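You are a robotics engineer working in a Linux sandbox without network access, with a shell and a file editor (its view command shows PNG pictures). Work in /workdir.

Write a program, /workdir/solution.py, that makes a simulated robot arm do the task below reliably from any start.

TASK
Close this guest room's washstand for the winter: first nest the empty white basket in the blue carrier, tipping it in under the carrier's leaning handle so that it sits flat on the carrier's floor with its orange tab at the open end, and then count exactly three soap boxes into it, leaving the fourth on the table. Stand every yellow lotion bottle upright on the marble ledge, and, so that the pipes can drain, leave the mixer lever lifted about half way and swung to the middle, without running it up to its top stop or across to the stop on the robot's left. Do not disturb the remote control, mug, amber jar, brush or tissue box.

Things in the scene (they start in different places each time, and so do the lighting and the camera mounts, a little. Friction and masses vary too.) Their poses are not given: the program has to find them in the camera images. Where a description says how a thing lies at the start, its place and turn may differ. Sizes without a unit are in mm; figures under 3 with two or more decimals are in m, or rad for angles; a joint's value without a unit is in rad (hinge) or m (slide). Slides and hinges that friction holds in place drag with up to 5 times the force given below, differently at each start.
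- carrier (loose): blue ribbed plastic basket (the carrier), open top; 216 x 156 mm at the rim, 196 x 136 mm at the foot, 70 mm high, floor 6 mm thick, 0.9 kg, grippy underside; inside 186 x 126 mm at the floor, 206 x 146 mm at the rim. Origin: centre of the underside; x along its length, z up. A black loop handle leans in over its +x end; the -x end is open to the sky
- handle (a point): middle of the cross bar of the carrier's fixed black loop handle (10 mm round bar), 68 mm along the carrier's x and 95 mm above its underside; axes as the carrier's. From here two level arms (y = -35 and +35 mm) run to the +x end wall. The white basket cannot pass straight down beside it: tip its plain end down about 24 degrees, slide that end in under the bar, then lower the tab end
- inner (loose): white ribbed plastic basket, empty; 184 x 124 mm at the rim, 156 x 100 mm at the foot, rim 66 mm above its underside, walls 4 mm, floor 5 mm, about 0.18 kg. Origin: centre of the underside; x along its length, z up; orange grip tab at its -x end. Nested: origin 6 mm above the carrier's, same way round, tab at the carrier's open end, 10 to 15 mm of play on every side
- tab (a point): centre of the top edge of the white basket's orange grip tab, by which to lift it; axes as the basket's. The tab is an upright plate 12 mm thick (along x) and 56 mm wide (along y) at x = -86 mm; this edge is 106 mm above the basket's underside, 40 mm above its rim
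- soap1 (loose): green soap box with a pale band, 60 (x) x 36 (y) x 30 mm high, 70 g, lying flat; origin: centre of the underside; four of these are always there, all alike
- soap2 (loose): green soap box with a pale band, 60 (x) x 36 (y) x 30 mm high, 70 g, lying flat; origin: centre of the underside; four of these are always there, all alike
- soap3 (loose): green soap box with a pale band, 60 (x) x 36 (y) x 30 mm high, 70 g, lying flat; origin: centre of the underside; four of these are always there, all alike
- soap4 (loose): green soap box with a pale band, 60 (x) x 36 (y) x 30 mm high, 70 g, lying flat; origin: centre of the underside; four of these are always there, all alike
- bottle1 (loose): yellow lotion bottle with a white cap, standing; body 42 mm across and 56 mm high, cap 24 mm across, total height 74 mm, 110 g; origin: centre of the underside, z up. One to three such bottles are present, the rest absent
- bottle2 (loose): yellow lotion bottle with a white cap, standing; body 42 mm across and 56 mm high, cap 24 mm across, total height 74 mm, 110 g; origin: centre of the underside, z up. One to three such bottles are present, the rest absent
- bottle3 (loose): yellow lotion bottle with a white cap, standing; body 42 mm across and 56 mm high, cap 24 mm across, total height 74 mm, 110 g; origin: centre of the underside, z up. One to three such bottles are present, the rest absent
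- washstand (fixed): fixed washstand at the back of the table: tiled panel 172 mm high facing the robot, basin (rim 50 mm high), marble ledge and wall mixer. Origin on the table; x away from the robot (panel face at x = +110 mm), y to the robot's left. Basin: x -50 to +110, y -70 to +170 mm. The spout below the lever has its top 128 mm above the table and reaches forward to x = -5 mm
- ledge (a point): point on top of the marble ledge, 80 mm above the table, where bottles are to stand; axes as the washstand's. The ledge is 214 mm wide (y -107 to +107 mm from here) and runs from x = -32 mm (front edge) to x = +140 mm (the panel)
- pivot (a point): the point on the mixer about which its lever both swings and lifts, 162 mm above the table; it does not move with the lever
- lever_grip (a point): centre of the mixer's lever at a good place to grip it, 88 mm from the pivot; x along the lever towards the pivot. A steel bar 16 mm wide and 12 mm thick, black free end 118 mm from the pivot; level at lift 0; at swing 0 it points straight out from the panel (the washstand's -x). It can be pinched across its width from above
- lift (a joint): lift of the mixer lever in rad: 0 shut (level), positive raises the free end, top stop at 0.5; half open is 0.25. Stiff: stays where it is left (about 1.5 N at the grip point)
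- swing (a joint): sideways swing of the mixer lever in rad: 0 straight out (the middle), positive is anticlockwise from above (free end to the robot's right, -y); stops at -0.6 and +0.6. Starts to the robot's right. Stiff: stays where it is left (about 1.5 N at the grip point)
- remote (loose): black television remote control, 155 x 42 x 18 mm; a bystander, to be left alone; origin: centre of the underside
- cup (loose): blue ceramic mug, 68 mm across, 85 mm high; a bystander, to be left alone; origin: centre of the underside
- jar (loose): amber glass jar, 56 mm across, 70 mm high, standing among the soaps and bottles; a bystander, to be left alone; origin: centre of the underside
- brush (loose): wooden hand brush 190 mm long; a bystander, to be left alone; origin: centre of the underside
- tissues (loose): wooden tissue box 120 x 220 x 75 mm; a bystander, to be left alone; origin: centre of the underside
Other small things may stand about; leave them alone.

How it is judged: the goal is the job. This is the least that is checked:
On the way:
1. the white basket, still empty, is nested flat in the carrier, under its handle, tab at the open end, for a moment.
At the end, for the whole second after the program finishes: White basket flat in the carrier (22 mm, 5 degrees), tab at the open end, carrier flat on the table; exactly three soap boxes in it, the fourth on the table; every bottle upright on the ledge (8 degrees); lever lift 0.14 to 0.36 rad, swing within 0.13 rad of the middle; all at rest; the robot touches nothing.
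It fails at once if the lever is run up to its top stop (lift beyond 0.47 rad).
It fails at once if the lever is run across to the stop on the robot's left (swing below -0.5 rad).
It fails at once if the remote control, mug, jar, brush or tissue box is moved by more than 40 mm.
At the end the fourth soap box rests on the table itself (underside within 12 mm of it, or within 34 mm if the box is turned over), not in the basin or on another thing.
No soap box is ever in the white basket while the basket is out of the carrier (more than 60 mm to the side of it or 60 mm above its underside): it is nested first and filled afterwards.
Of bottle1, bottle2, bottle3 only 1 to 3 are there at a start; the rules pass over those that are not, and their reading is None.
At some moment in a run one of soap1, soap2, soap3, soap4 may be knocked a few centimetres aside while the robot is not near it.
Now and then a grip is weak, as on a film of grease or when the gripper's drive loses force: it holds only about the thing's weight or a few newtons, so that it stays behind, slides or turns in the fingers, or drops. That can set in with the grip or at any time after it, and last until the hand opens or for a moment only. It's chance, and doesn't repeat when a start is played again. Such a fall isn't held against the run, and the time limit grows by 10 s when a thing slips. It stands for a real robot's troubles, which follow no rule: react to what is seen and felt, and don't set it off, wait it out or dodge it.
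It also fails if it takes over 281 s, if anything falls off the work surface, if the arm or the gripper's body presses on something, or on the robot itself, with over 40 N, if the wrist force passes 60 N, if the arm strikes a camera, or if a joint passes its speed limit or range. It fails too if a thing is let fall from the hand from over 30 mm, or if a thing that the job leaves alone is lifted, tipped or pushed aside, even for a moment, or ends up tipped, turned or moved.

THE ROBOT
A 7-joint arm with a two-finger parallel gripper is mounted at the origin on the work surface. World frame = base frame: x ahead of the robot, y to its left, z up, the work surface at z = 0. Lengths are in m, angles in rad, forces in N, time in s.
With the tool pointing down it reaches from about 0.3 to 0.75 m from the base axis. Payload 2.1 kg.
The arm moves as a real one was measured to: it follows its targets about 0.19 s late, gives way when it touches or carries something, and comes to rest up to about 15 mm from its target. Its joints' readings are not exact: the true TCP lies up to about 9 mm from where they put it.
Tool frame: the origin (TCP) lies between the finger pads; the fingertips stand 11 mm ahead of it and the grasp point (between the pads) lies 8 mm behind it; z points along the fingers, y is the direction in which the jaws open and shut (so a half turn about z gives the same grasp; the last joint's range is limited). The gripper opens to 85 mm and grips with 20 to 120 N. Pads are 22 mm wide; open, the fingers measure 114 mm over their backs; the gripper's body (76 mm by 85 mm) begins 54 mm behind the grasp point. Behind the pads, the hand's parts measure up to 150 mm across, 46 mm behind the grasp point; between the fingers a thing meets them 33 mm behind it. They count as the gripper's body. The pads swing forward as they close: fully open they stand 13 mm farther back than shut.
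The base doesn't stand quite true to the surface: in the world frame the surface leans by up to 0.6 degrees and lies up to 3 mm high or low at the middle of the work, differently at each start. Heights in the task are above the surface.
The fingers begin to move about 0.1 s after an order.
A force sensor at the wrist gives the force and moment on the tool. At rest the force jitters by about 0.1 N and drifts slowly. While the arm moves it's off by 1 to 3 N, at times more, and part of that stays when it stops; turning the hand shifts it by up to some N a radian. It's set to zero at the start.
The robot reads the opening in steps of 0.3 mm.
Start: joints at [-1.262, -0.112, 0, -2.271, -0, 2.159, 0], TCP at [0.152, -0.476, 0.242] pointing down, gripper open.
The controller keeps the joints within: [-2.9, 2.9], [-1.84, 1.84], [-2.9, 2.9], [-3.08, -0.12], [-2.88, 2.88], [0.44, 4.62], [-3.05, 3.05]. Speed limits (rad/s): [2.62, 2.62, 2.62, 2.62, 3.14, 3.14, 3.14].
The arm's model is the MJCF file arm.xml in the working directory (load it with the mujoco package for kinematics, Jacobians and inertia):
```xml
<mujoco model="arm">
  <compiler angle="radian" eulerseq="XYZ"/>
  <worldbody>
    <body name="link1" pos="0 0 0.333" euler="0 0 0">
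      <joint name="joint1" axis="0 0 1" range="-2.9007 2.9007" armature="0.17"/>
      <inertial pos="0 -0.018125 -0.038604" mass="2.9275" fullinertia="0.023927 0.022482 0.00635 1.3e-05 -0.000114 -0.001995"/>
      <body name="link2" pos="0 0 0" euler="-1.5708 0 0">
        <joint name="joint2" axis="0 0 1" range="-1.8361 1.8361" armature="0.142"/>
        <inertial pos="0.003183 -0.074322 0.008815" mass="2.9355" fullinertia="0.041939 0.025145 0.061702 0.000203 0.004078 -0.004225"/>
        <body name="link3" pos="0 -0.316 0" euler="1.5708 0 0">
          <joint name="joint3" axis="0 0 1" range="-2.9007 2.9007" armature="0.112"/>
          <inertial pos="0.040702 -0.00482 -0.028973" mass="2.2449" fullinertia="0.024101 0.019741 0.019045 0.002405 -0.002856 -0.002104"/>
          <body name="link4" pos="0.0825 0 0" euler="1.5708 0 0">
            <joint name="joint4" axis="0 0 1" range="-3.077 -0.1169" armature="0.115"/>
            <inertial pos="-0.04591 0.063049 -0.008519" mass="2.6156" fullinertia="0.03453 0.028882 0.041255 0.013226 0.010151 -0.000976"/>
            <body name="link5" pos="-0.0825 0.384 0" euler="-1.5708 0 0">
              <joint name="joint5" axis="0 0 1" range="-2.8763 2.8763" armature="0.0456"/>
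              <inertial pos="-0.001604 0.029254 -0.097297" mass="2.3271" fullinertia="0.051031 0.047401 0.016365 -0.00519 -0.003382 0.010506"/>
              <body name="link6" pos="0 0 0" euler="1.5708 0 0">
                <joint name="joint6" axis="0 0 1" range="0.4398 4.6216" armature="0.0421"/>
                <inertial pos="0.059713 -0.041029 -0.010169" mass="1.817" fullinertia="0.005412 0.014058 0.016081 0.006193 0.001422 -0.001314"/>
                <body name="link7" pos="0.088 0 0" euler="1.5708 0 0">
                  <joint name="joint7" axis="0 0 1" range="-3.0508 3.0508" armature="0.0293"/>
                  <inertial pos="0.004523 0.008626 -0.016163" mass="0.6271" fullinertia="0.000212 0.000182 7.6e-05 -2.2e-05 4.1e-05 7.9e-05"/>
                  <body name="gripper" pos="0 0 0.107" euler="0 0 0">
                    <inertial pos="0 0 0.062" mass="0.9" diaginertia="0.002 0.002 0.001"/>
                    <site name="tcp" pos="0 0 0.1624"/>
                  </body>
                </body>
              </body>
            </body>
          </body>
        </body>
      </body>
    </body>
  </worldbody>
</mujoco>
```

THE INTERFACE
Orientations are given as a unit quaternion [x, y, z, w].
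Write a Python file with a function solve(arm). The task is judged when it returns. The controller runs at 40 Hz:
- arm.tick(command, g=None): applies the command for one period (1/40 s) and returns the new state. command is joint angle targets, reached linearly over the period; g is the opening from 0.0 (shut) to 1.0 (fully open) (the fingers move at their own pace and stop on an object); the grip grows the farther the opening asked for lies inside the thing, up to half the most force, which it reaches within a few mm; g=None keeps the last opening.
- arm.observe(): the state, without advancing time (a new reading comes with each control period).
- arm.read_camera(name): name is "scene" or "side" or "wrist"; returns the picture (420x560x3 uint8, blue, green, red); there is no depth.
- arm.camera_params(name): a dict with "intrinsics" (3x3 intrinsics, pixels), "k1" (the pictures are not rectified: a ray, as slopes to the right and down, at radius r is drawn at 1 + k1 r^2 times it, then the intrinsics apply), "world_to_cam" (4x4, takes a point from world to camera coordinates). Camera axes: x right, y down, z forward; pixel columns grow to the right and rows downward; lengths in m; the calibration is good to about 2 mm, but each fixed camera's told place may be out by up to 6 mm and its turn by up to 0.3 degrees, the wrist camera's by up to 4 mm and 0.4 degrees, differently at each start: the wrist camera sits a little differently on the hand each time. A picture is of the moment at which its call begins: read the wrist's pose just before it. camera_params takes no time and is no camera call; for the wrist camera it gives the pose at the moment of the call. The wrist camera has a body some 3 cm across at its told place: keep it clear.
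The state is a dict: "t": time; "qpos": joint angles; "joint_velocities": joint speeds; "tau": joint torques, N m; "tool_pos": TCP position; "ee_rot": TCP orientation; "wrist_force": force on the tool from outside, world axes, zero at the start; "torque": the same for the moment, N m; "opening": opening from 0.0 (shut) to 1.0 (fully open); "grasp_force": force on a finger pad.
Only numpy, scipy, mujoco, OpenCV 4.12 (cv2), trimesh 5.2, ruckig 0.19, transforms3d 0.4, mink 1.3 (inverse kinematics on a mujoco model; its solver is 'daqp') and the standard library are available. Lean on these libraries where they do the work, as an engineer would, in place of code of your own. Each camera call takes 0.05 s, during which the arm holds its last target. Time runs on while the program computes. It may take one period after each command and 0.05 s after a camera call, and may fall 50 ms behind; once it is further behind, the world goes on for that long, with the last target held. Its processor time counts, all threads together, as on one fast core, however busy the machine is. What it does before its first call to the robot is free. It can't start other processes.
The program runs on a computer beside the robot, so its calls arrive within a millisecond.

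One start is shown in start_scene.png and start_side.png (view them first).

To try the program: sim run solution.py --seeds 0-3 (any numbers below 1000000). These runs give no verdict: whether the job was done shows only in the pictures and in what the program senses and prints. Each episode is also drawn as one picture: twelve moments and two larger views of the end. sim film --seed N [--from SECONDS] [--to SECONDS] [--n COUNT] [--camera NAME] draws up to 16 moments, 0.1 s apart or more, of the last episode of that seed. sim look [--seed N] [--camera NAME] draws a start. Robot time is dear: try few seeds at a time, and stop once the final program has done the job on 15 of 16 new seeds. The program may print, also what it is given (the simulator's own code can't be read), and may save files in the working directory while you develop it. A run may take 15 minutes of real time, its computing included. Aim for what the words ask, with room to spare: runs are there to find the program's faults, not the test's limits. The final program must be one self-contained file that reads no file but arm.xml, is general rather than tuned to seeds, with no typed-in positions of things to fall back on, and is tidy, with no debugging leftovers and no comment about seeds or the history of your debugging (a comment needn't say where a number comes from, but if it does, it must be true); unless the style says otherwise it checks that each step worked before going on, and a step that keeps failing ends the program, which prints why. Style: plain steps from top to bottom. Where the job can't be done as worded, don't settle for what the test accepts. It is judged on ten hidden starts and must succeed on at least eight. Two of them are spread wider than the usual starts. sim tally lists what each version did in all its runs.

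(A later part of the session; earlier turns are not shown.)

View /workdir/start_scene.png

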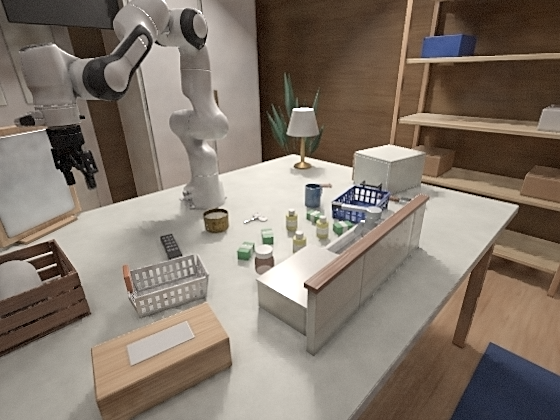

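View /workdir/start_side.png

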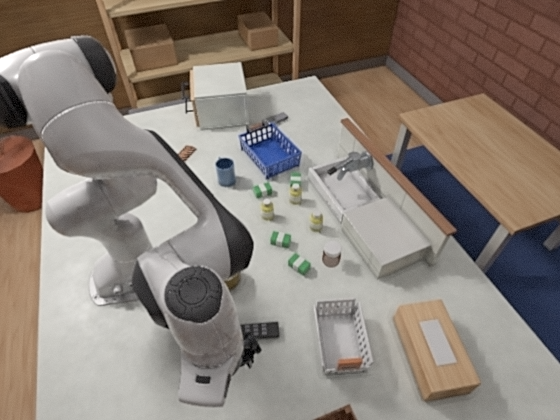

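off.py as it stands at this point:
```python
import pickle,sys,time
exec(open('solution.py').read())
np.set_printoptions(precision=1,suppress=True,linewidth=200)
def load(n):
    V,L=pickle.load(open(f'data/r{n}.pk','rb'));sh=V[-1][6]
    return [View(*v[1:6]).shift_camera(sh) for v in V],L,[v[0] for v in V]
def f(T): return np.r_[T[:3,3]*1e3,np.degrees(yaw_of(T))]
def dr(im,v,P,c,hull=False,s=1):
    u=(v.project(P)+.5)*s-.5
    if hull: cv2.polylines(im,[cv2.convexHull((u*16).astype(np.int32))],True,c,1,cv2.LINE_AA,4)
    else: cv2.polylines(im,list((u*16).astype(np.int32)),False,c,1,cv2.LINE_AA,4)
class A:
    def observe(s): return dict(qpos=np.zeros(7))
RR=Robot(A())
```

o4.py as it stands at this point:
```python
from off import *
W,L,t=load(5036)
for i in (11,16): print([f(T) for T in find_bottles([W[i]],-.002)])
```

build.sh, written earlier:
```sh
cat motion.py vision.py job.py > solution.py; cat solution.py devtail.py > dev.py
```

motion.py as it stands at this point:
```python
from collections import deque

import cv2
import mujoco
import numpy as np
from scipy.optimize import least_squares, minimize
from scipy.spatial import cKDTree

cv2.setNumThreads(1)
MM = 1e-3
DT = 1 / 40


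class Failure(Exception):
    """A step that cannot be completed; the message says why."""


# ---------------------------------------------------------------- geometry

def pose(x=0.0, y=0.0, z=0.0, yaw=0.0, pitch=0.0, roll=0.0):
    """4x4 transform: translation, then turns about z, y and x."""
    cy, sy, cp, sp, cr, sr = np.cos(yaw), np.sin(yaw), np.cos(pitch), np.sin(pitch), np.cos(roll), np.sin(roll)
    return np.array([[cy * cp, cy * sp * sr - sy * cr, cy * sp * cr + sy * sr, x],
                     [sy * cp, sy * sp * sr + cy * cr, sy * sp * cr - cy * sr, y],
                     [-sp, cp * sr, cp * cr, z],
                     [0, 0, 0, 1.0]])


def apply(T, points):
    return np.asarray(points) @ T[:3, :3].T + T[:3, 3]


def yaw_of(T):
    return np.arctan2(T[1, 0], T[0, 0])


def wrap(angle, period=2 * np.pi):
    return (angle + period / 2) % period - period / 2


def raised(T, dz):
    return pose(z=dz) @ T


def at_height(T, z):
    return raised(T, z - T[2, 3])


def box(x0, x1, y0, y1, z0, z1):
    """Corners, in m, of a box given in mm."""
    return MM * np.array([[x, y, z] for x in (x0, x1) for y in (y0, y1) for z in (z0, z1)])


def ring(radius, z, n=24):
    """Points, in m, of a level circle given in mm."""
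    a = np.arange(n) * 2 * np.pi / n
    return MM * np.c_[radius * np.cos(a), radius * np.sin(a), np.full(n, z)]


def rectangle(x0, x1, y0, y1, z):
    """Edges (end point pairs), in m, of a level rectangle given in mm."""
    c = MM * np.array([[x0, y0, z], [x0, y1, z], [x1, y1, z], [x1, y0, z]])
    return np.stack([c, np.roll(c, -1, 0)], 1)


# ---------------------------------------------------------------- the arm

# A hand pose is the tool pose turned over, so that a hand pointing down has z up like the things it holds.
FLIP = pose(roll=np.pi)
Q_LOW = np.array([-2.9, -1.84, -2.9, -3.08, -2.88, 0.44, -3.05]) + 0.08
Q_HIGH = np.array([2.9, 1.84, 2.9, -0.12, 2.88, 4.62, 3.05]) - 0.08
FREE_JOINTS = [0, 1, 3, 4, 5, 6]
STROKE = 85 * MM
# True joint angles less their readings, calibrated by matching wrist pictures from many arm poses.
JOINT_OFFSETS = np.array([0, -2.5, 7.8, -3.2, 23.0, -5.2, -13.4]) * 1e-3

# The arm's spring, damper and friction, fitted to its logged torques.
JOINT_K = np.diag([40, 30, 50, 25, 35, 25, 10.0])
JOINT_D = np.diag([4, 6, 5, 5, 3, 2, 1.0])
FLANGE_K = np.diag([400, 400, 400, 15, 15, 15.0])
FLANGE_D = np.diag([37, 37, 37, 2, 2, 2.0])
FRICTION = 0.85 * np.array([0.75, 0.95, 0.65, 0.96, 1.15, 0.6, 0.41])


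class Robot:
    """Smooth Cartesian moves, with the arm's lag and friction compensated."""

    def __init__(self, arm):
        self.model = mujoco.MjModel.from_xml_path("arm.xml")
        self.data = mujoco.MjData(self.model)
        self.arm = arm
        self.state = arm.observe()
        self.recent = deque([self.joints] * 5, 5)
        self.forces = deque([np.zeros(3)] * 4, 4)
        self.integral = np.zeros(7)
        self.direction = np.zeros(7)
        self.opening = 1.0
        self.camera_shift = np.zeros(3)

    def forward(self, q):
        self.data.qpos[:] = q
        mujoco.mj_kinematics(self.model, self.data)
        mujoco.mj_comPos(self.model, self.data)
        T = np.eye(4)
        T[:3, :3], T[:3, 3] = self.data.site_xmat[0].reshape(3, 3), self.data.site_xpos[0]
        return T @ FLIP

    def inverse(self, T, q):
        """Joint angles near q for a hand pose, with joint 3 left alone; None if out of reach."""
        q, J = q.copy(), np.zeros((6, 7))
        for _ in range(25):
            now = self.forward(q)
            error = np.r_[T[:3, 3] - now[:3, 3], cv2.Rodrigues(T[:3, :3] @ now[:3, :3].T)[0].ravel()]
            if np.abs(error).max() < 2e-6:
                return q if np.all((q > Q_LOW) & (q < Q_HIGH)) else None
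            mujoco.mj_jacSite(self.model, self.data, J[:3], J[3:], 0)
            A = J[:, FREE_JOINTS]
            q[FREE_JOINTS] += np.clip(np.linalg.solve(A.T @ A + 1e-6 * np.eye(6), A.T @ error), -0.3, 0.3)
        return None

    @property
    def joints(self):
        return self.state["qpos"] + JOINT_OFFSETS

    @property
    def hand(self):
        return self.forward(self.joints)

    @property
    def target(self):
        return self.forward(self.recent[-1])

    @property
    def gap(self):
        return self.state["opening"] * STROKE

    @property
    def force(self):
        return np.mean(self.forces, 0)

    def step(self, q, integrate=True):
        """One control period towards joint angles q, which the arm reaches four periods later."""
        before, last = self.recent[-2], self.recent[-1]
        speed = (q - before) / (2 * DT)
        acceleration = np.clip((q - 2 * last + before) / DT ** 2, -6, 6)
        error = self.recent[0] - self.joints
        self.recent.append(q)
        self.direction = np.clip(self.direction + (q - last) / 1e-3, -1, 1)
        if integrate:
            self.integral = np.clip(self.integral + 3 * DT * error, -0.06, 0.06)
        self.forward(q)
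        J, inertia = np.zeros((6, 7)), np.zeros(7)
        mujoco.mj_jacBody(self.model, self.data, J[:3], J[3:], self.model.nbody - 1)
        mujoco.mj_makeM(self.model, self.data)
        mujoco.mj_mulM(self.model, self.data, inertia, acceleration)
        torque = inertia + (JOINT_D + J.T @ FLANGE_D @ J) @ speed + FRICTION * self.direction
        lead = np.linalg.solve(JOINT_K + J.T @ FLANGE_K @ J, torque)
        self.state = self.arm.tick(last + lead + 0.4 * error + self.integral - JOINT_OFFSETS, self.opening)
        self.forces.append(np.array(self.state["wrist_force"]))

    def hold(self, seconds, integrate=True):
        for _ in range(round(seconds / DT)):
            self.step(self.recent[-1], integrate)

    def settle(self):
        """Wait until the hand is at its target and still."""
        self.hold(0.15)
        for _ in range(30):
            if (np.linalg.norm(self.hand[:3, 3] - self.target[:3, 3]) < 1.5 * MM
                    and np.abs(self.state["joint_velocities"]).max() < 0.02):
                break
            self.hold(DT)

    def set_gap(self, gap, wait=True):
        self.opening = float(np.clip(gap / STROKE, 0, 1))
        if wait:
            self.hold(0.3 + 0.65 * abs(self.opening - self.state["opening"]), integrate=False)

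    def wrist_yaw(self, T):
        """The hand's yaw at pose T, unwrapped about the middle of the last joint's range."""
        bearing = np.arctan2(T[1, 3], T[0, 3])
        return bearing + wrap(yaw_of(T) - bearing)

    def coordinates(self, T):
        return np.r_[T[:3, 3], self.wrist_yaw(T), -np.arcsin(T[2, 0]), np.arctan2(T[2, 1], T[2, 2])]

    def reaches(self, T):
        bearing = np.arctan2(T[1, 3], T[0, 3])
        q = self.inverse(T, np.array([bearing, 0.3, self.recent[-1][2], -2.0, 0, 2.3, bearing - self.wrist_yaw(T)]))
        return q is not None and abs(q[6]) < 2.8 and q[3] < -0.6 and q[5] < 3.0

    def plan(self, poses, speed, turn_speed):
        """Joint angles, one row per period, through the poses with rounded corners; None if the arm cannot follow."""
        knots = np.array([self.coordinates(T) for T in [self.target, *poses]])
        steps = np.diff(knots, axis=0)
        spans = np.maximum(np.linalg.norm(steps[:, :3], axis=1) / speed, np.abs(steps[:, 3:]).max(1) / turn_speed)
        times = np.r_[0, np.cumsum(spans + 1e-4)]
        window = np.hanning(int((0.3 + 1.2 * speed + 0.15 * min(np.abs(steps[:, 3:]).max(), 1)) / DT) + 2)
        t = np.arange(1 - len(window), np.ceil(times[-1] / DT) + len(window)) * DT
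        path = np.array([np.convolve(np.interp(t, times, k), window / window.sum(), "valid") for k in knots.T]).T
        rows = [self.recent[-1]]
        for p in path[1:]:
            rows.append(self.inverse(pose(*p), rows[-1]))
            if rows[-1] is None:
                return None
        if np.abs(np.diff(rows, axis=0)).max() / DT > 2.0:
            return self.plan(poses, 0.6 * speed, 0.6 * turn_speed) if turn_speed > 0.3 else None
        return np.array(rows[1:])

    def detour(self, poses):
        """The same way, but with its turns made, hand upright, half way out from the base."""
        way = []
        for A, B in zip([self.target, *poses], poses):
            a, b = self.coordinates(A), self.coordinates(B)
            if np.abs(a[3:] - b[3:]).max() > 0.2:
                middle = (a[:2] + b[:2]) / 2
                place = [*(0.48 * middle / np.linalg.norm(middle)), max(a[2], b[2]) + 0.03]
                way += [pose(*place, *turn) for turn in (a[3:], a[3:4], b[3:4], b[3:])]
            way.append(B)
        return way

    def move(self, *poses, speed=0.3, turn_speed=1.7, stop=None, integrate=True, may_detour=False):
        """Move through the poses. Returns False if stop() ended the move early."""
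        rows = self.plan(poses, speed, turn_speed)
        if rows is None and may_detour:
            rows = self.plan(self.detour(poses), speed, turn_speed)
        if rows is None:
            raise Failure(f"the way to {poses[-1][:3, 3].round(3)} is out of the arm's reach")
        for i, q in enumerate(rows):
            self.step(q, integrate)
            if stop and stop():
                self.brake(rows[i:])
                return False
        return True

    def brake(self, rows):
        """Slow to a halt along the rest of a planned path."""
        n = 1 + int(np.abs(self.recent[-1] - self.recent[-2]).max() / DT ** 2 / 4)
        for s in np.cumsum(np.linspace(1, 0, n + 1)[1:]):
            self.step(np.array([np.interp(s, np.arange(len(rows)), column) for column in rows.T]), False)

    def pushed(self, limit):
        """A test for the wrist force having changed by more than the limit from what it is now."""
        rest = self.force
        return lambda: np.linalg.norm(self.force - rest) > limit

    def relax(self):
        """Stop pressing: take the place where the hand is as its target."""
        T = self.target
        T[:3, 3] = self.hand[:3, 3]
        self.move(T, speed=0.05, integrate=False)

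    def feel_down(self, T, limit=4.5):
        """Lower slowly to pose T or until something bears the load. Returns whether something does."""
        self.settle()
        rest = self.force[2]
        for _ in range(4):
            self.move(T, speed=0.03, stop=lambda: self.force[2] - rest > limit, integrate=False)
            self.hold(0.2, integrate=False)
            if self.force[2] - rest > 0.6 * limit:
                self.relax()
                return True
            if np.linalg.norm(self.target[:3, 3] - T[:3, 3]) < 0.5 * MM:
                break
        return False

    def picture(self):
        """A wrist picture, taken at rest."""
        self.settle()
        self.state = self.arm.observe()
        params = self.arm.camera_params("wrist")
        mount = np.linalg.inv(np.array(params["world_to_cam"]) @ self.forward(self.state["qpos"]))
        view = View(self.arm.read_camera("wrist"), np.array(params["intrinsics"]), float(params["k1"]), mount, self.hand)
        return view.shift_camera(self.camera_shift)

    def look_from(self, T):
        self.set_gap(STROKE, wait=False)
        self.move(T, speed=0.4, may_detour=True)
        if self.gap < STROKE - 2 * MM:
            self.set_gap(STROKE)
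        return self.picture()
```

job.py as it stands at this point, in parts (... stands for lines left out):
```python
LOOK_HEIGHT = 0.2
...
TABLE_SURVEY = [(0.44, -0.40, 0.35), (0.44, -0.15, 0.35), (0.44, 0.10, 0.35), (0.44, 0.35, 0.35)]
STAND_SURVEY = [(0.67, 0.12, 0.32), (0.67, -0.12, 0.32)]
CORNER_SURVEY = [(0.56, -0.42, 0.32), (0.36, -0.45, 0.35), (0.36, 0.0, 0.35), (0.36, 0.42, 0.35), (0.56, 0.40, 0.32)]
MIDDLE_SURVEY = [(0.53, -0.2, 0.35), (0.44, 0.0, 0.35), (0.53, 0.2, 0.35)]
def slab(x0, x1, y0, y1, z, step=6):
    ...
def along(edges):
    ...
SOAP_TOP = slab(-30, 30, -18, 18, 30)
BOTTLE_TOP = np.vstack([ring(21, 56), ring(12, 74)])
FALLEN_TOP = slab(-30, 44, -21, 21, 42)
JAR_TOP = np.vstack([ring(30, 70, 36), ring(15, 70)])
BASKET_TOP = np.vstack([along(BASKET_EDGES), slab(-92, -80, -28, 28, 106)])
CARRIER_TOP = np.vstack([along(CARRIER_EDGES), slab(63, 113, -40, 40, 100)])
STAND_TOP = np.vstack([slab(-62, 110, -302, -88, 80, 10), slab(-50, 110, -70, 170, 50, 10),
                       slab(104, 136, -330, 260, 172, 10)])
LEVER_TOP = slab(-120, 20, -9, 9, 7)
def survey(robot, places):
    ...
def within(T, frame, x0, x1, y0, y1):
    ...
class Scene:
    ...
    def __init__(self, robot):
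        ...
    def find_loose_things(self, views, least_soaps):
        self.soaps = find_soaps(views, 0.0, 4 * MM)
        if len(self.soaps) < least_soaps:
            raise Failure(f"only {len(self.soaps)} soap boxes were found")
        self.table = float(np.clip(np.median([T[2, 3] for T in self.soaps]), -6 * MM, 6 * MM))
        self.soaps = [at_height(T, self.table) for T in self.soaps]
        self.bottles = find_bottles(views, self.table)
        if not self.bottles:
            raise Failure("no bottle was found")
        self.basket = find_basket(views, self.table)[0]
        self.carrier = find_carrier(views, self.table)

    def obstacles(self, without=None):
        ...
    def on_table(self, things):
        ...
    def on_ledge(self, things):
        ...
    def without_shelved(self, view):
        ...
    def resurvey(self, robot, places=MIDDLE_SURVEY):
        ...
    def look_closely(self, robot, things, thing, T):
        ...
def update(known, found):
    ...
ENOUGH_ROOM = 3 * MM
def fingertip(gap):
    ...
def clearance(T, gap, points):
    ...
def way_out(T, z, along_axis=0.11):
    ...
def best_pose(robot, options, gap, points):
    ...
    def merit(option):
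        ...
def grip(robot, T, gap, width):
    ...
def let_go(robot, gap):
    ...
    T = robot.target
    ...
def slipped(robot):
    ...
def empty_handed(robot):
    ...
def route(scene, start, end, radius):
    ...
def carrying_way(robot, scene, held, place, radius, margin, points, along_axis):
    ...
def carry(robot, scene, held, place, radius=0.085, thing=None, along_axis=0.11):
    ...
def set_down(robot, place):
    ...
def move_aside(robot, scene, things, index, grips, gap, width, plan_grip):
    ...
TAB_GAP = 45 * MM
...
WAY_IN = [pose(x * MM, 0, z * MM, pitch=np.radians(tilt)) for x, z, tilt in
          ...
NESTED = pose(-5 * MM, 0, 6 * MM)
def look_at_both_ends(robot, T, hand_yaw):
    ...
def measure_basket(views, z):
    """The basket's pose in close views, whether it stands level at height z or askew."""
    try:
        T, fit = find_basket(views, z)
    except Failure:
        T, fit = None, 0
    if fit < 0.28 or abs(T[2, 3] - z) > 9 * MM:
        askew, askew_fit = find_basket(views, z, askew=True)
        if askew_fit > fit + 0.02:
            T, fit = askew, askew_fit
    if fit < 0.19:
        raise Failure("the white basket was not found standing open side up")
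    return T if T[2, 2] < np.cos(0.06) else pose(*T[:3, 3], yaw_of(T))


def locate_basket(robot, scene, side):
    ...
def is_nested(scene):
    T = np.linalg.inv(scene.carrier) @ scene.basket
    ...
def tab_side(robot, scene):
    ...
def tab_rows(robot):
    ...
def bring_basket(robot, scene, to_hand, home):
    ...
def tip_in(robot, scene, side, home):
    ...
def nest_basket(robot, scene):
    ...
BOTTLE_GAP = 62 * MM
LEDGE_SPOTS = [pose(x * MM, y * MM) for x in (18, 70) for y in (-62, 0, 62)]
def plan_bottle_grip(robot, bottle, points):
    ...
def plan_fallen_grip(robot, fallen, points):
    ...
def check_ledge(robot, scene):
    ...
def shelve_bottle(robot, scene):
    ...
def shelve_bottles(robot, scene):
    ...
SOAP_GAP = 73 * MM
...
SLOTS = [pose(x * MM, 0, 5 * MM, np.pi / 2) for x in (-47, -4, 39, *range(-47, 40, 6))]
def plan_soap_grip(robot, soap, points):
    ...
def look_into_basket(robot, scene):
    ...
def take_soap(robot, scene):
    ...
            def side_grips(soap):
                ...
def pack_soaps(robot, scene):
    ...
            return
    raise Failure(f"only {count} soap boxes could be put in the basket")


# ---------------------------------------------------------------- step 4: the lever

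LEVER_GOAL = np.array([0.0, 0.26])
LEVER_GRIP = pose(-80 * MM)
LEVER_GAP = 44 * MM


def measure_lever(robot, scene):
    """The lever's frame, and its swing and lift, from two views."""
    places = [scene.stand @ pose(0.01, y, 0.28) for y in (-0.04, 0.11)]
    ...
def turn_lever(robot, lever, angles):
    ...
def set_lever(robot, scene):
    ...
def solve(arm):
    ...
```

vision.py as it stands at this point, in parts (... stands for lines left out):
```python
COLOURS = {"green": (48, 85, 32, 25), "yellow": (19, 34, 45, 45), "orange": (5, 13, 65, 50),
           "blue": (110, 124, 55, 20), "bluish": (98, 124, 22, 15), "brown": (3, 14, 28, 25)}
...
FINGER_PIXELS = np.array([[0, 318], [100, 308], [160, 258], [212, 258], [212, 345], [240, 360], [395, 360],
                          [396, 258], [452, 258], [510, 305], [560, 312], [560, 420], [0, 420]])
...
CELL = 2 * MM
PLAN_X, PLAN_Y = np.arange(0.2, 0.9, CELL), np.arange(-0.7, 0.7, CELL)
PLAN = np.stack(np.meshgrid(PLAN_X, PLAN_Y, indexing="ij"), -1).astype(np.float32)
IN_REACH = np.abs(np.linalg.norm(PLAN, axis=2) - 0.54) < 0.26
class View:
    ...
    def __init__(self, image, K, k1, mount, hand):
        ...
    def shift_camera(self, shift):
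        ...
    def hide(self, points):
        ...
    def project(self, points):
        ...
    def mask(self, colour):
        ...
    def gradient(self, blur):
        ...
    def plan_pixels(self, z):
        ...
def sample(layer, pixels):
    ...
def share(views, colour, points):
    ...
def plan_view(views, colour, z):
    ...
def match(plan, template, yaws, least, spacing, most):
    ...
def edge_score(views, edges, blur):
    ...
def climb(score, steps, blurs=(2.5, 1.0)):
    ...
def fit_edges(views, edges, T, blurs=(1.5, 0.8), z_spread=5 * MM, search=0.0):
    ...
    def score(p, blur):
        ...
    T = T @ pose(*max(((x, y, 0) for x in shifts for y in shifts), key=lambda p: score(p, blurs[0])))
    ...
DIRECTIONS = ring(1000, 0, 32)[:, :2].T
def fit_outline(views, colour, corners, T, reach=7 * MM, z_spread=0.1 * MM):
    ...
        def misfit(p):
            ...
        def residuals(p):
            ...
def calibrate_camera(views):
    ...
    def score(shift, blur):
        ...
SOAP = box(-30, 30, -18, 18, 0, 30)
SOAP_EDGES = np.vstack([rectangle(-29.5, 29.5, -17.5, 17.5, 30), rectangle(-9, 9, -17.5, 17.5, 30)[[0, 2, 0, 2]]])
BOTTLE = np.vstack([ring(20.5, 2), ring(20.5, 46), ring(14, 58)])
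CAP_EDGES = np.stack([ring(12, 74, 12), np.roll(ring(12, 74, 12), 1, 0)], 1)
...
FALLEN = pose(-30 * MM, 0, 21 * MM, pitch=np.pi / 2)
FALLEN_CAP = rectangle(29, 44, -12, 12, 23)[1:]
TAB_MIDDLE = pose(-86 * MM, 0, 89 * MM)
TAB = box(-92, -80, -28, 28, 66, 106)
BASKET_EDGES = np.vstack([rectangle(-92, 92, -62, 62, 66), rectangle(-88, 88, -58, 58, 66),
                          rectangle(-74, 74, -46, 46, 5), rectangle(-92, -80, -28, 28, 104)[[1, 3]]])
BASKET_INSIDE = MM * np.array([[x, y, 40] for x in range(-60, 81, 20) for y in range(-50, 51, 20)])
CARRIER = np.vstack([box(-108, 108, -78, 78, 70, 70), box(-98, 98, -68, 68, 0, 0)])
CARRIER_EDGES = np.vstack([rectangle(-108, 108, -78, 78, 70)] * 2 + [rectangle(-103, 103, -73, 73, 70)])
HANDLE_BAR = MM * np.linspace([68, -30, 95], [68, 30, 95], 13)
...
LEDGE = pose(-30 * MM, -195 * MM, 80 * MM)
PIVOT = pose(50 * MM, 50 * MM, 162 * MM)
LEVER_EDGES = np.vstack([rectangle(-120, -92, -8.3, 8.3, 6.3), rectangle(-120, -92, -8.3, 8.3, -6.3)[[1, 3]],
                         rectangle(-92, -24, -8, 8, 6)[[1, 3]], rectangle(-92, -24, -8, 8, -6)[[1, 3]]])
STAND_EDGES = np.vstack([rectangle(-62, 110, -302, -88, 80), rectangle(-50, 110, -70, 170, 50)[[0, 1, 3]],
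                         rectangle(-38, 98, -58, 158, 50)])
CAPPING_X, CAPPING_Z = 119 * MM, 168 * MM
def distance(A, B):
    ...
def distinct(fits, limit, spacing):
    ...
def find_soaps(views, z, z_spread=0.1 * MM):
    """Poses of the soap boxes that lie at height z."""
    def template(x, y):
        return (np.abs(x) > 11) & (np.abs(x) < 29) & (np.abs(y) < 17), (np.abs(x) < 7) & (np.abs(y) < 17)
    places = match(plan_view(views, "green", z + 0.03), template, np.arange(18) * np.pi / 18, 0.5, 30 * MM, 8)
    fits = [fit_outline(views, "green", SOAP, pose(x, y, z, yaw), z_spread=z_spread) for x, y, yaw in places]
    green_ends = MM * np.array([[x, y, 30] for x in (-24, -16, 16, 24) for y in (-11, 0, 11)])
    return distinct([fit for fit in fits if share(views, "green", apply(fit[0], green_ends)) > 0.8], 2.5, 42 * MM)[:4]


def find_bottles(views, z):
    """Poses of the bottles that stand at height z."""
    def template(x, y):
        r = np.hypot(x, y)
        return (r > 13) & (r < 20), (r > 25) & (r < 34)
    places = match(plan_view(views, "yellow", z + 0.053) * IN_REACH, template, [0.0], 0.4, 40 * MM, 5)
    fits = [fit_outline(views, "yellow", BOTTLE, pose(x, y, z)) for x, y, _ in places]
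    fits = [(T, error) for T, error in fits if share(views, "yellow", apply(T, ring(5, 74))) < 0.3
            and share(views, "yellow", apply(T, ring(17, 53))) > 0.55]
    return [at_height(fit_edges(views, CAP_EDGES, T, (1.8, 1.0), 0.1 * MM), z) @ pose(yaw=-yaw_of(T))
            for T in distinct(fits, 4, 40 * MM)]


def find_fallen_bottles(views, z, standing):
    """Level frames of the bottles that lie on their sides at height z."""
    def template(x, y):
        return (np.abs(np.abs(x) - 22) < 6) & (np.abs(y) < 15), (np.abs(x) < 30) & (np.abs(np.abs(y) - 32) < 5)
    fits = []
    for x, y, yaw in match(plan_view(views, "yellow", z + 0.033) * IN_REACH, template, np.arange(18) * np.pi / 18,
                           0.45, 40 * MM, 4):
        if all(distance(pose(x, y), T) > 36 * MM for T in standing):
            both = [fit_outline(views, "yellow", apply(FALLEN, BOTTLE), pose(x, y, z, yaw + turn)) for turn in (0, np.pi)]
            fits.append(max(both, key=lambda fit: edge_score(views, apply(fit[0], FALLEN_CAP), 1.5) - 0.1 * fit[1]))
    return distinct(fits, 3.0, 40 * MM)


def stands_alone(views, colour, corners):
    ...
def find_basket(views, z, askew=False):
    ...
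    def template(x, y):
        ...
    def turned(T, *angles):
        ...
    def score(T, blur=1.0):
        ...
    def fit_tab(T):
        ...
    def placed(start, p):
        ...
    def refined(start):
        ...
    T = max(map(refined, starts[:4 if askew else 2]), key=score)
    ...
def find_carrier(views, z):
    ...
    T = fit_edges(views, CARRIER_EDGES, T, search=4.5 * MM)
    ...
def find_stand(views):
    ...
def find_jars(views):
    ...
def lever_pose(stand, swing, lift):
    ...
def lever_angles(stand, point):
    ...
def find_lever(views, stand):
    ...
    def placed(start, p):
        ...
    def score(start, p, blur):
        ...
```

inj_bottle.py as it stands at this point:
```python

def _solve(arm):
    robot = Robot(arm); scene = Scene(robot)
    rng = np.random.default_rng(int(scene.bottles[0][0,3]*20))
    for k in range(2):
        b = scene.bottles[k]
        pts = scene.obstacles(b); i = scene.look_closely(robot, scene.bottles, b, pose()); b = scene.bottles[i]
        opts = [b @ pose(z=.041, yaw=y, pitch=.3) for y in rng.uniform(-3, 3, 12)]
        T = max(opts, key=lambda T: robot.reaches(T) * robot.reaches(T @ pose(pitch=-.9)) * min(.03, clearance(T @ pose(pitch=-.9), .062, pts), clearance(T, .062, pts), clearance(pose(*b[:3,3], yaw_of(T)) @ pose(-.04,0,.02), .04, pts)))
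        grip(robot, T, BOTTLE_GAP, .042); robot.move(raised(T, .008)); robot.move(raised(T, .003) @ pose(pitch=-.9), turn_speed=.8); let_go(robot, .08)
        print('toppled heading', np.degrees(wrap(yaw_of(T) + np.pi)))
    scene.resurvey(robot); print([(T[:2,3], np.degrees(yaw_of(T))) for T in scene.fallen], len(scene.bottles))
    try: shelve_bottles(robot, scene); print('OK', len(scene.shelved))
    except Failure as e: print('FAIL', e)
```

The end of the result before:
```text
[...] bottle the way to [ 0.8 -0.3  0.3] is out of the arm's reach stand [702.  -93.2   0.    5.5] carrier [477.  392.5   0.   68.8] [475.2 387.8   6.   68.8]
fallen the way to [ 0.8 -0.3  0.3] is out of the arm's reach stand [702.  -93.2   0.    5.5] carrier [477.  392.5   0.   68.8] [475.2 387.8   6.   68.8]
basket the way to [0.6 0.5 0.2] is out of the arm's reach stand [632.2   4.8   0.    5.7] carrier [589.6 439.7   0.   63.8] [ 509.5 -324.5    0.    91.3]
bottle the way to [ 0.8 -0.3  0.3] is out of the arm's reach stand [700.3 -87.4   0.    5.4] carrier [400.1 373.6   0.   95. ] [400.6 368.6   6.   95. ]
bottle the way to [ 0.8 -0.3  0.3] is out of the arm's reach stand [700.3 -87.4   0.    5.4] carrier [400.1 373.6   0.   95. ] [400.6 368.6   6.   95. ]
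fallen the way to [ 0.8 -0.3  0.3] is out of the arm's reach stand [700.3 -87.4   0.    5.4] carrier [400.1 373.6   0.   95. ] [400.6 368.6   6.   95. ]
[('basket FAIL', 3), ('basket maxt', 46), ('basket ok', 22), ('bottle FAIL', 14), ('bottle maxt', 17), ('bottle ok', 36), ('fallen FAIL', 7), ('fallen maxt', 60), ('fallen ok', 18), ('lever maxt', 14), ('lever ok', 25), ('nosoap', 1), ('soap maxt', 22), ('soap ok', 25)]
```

```bash
cd /workdir; python - <<'E'
s=open('motion.py').read()
s=s.replace('''    def look_from(self, T):
''','''    def look_from(self, T):
        """A picture from hand pose T, leaning the hand back about what it looks at if T is too far out."""
        aim = pose(T[0, 3], T[1, 3], T[2, 3] - 0.15, np.arctan2(T[1, 3], T[0, 3]))
        leans = [aim @ pose(pitch=-lean) @ np.linalg.inv(aim) @ T for lean in np.arange(0, 0.55, 0.06)]
        T = next((lean for lean in leans if self.reaches(raised(lean, 0.02))), T)
''')
open('motion.py','w').write(s)
s=open('job.py').read()
s=s.replace("LEVER_GRIP = pose(-80 * MM)","LEVER_GRIP = pose(-80 * MM, pitch=-0.2)")
s=s.replace("if askew_fit > fit + 0.02:","if askew_fit > max(fit + 0.02, 0.23):")
open('job.py','w').write(s)
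E
sh build.sh; for i in 1 2 3; do python kin.py $i 25 > k$i.txt 2>&1 & done; cat > o4.py <<'E'
from off import *
def cmp(V,z,tag):
    for T in find_bottles(V,z):
        e=fit_outline(V,'yellow',BOTTLE,T)[1]
        ef=min(fit_outline(V,'yellow',apply(FALLEN,BOTTLE),T@pose(yaw=a),reach=.012)[1] for a in np.arange(8)*np.pi/4)
        print(tag,f(T)[:2],'%.1f %.1f ring %.2f cap %.2f out %.2f'%(e,ef,share(V,'yellow',apply(T,ring(17,53))),edge_score(V,apply(T,CAP_EDGES),1.),share(V,'yellow',apply(T,ring(26,56)))))
W,L,t=load(5036)
for i in (8,9,10,11,16,18): cmp([W[i]],-.002,'lying')
cmp(W[8:11],-.002,'lying3')
W,L,t=load(32536);cmp(W[-1:],-.002,'lying');cmp(W[-4:-1],-.002,'lying3')
for n in (13189,24433,13188,24431):
    W,L,t=load(n);cmp(W[:6],-.002,'survey')
    for i in range(14,20):
        if W[i].hand[2,3]<.21: cmp([W[i]],-.002,'close')
        elif W[i].hand[0,3]>.62: cmp([W[i]],.078,'ledge')
E
python o4.py; wait; cat k[123].txt
```

```text
lying [454.3 -62.3] 2.8 0.9 ring 0.56 cap 0.21 out 0.51
lying [451.7 -63.5] 2.8 0.9 ring 0.57 cap 0.21 out 0.47
survey [416.8  66.6] 0.9 4.7 ring 0.82 cap 0.22 out 0.16
survey [ 538.2 -141.4] 1.8 3.8 ring 0.80 cap 0.39 out 0.16
survey [424.5 -27.2] 2.8 6.1 ring 0.80 cap 0.17 out 0.05
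close [418.   62.6] inf 6.7 ring 1.00 cap 0.03 out 0.62
close [426.1 -29.9] 0.8 5.3 ring 0.75 cap 0.46 out 0.05
close [ 537.2 -141.8] 0.8 4.7 ring 0.83 cap 0.49 out 0.00
ledge [ 647.5 -256.9] 1.2 5.0 ring 0.77 cap 0.48 out 0.00
close [415.4  66.5] 1.0 5.2 ring 0.81 cap 0.49 out 0.00
close [423.7 -26.2] 1.7 5.3 ring 0.75 cap 0.45 out 0.00
ledge [ 647.8 -255.8] 1.0 1.7 ring 0.74 cap 0.40 out 0.04
ledge [ 646.7 -195.1] 1.3 5.0 ring 0.75 cap 0.50 out 0.08
close [423.4 -26.7] 1.1 5.3 ring 0.81 cap 0.51 out 0.00
survey [ 440.7 -175.9] 1.6 5.5 ring 0.80 cap 0.26 out 0.12
survey [479.5 116.3] 1.7 5.3 ring 0.77 cap 0.25 out 0.15
survey [559.   63.5] 2.1 4.5 ring 0.81 cap 0.30 out 0.16
close [ 441.1 -176.8] 1.3 5.0 ring 0.76 cap 0.47 out 0.00
ledge [ 622.4 -290.9] 0.7 5.3 ring 0.86 cap 0.50 out 0.00
close [481.  114.6] 1.0 5.3 ring 0.80 cap 0.46 out 0.00
ledge [ 633.2 -231.9] 0.3 5.2 ring 1.00 cap 0.52 out 0.00
ledge [ 622.4 -291. ] 0.8 5.2 ring 0.89 cap 0.50 out 0.00
close [559.8  61.8] 1.1 5.3 ring 0.79 cap 0.48 out 0.00
ledge [ 633.2 -232. ] 0.5 4.8 ring 1.00 cap 0.52 out 0.00
ledge [ 622.5 -290.9] 0.7 5.2 ring 0.84 cap 0.50 out 0.00
ledge [ 638.  -169.5] 1.0 5.3 ring 0.79 cap 0.45 out 0.00
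survey [ 521.6 -130.1] 1.7 4.2 ring 0.80 cap 0.29 out 0.13
survey [545.5 -24. ] 2.7 7.0 ring 0.77 cap 0.23 out 0.09
close [ 520.4 -130.2] 1.1 5.2 ring 0.78 cap 0.44 out 0.00
ledge [ 640.5 -319.8] 1.1 5.1 ring 0.76 cap 0.43 out 0.00
close [544.5 -23.4] 0.8 5.2 ring 0.78 cap 0.43 out 0.00
ledge [ 639.6 -258.5] 1.4 2.1 ring 0.76 cap 0.41 out 0.08
ledge [ 641.3 -319.3] 1.8 1.3 ring 0.73 cap 0.48 out 0.12
survey [550.3 120.1] 1.9 4.3 ring 0.79 cap 0.36 out 0.12
survey [420.2 -56.5] 3.3 6.0 ring 0.83 cap 0.18 out 0.09
close [419.8 -57.2] 1.0 5.1 ring 0.80 cap 0.49 out 0.00
close [550.6 121.6] 1.3 0.5 ring 0.90 cap 0.19 out 0.43
ledge [ 628.3 -237.8] 0.8 5.2 ring 0.93 cap 0.51 out 0.00
close [551.3 120.6] 0.7 4.5 ring 0.81 cap 0.46 out 0.00
ledge [ 639.4 -179.2] 0.2 5.1 ring 1.00 cap 0.52 out 0.00
ledge [ 628.4 -237.8] 0.8 5.1 ring 0.93 cap 0.51 out 0.00
basket the way to [ 0.6 -0.6  0.1] is out of the arm's reach stand [713.4  70.8   0.   -0.3] carrier [412.3 421.    0.  105.2] [ 563.4 -478.3    0.    85.9]
[('basket FAIL', 1), ('basket maxt', 46), ('basket ok', 24), ('bottle maxt', 18), ('bottle ok', 50), ('fallen maxt', 51), ('fallen ok', 25), ('lever maxt', 14), ('lever ok', 25), ('soap maxt', 23), ('soap ok', 25)]
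fallen gave up stand [621.2  59.6   0.   10.5] carrier [439.2 297.6   0.   85.8] [438.8 292.7   6.   85.8]
[('basket maxt', 47), ('basket ok', 25), ('bottle maxt', 18), ('bottle ok', 50), ('fallen FAIL', 1), ('fallen maxt', 54), ('fallen ok', 24), ('lever maxt', 14), ('lever ok', 25), ('nosoap', 2), ('soap maxt', 22), ('soap ok', 25)]
fallen gave up stand [628.6 -65.    0.    6.9] carrier [533.9 286.9   0.   85.8] [533.5 282.    6.   85.8]
basket the basket's tab is out of reach stand [689.2 -52.8   0.   -3. ] carrier [497.2 338.5   0.  100.9] [ 558.4 -470.1    0.   111.9]
[('basket FAIL', 1), ('basket maxt', 46), ('basket ok', 24), ('bottle maxt', 17), ('bottle ok', 50), ('fallen FAIL', 1), ('fallen maxt', 55), ('fallen ok', 24), ('lever maxt', 14), ('lever ok', 25), ('soap maxt', 22), ('soap ok', 25)]
```

```bash
cd /workdir; python - <<'E'
s=open('vision.py').read()
a=s.index("def find_bottles");b=s.index("def find_fallen")
s=s[:a]+'''def find_bottles(views, z):
    """Poses of the bottles that stand at height z."""
    def template(x, y):
        r = np.hypot(x, y)
        return (r > 13) & (r < 20), (r > 25) & (r < 34)

    def stands(T):
        cap, shoulder, beside = (share(views, "yellow", apply(T, ring(*circle))) for circle in ((5, 74), (17, 53), (26, 56)))
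        return cap < 0.3 and shoulder > (0.55 if beside < 0.3 else 0.7)

    places = match(plan_view(views, "yellow", z + 0.053) * IN_REACH, template, [0.0], 0.4, 40 * MM, 5)
    fits = [fit_outline(views, "yellow", BOTTLE, pose(x, y, z)) for x, y, _ in places]
    fits = [(fit_edges(views, CAP_EDGES, T, (1.8, 1.0), 0.1 * MM), error) for T, error in fits if error < 4.5]
    return [pose(*T[:2, 3], z) for T in distinct([fit for fit in fits if stands(fit[0])], 4.5, 38 * MM)]


'''+s[b:]
s=s.replace("0.5, 30 * MM, 8)","0.5, 30 * MM, 10)").replace("2.5, 42 * MM)[:4]","2.5, 42 * MM)")
open('vision.py','w').write(s)
s=open('job.py').read()
s=s.replace("find_soaps(views, 0.0, 4 * MM)","find_soaps(views, 0.0, 4 * MM)[:4]")
open('job.py','w').write(s)
s=open('inj_bottle.py').read()
s=s.replace("robot.reaches(T) * ","robot.reaches(T) * robot.reaches(T @ pose(pitch=-1.15)) * ")
open('inj_bottle.py','w').write(s)
E
sh build.sh; python o4.py | cut -c1-7 | sort | uniq -c; cat dev.py inj_bottle.py > t1.py; cat dev.py inj_basket.py > t2.py; sim run t1.py --seeds 2,7; sim run t2.py --seeds 1,2
```

```text
     16 close [
     15 ledge [
     10 survey 
seed 2: ran (108.22 s, 3.08 s of it while the program computed)
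  peaks (forces smoothed over 0.04 s; joint_speed as a share of its limit): {'wrist_N': 9.94, 'joint_speed': 0.62}
  printed:
    data/r11076.pk
    [ 21.3] grip True w=40.4 F=61 room=nan lean=0.30
    toppled heading -175.59809711940596
    [ 35.8] grip True w=40.4 F=61 room=nan lean=0.30
    toppled heading -95.57574225150199
    [(array([0.456, 0.175]), np.float64(-99.07670067945614)), (array([ 0.497, -0.215]), np.float64(-175.87447479280561))] 0
    [ 60.3] grip True w=40.1 F=61 room=10.0 lean=0.79
    [ 70.2] set down at 6.3
    [ 86.7] grip True w=40.4 F=60 room=4.9 lean=0.79
    [ 95.1] set down at 4.7
    [ 49.9-106.9] shelve_bottles -> 
    OK 2
seed 7: ran (112.06 s, 3.01 s of it while the program computed)
  peaks (forces smoothed over 0.04 s; joint_speed as a share of its limit): {'wrist_N': 7.71, 'joint_speed': 0.62}
  printed:
    data/r11074.pk
    [ 22.3] grip True w=40.4 F=61 room=nan lean=0.30
    toppled heading -145.10743488403278
    [ 37.1] grip True w=41.2 F=17 room=nan lean=0.30
    toppled heading -71.11403400553776
    [(array([0.539, 0.111]), np.float64(-146.80789443074553)), (array([ 0.433, -0.089]), np.float64(-70.60328794797567))] 0
    [ 58.2] grip True w=40.1 F=61 room=16.1 lean=0.79
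    [ 71.5] set down at 4.7
    [ 87.2] grip True w=40.4 F=60 room=12.6 lean=0.79
    [ 97.5] set down at 6.6
    [ 50.5-110.8] shelve_bottles -> 
    OK 2
    weak at [36 37 38 39 40]
seed 2 drawn, picture: /workdir/pics/film_36_2.png
seed 7 drawn, picture: /workdir/pics/film_36_7.png
2 run
seed 1: ran (100.96 s, 5.58 s of it while the program computed)
  peaks (forces smoothed over 0.04 s; joint_speed as a share of its limit): {'wrist_N': 6.04, 'joint_speed': 0.51}
  printed:
    data/r13451.pk
    [ 27.8] grip True w=11.7 F=21 room=nan lean=0.00
    mode 0
    The grip has slipped.
    nested? [-679.845  292.147   -1.392] [-18.5   0. ]
    The basket is not nested yet; trying again.
    basket [ 0.37  -0.354 -0.003] [87.276  0.     0.   ]
    [ 81.9] grip True w=11.2 F=60 room=nan lean=0.00
    [ 81.9- 82.1] tab_rows -> [ 50. 222.]
    [ 87.0- 88.0] tab_rows -> [ 50. 222.]
    [ 77.2- 97.1] tip_in -> 
    nested? [-4.216  0.516  6.143] [0. 0.]
    [ 15.5- 99.7] nest_basket -> 
    OK
    weak at [27 28]
seed 2: ran (69.84 s, 2.84 s of it while the program computed)
  peaks (forces smoothed over 0.04 s; joint_speed as a share of its limit): {'wrist_N': 5.72, 'joint_speed': 0.53}
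  printed:
    data/r13452.pk
    [ 28.7] grip True w=11.2 F=59 room=nan lean=0.00
    mode 1
    nested? [ 4.634 -0.154 65.103] [-0.1 31. ]
    The basket is not nested yet; trying again.
    basket [0.54  0.338 0.066] [ 75.829 -30.956   0.336]
    [ 51.8] grip True w=11.2 F=60 room=nan lean=0.54
    [ 51.8- 52.7] tab_rows -> [ 52. 220.]
    [ 55.1- 56.0] tab_rows -> [ 53. 223.]
    [ 46.6- 65.1] tip_in -> 
    nested? [-3.844 -0.122  6.249] [-0.5  0. ]
    [ 14.7- 68.5] nest_basket -> 
    OK
seed 1 drawn, picture: /workdir/pics/film_38_1.png
seed 2 drawn, picture: /workdir/pics/film_38_2.png
2 run
```

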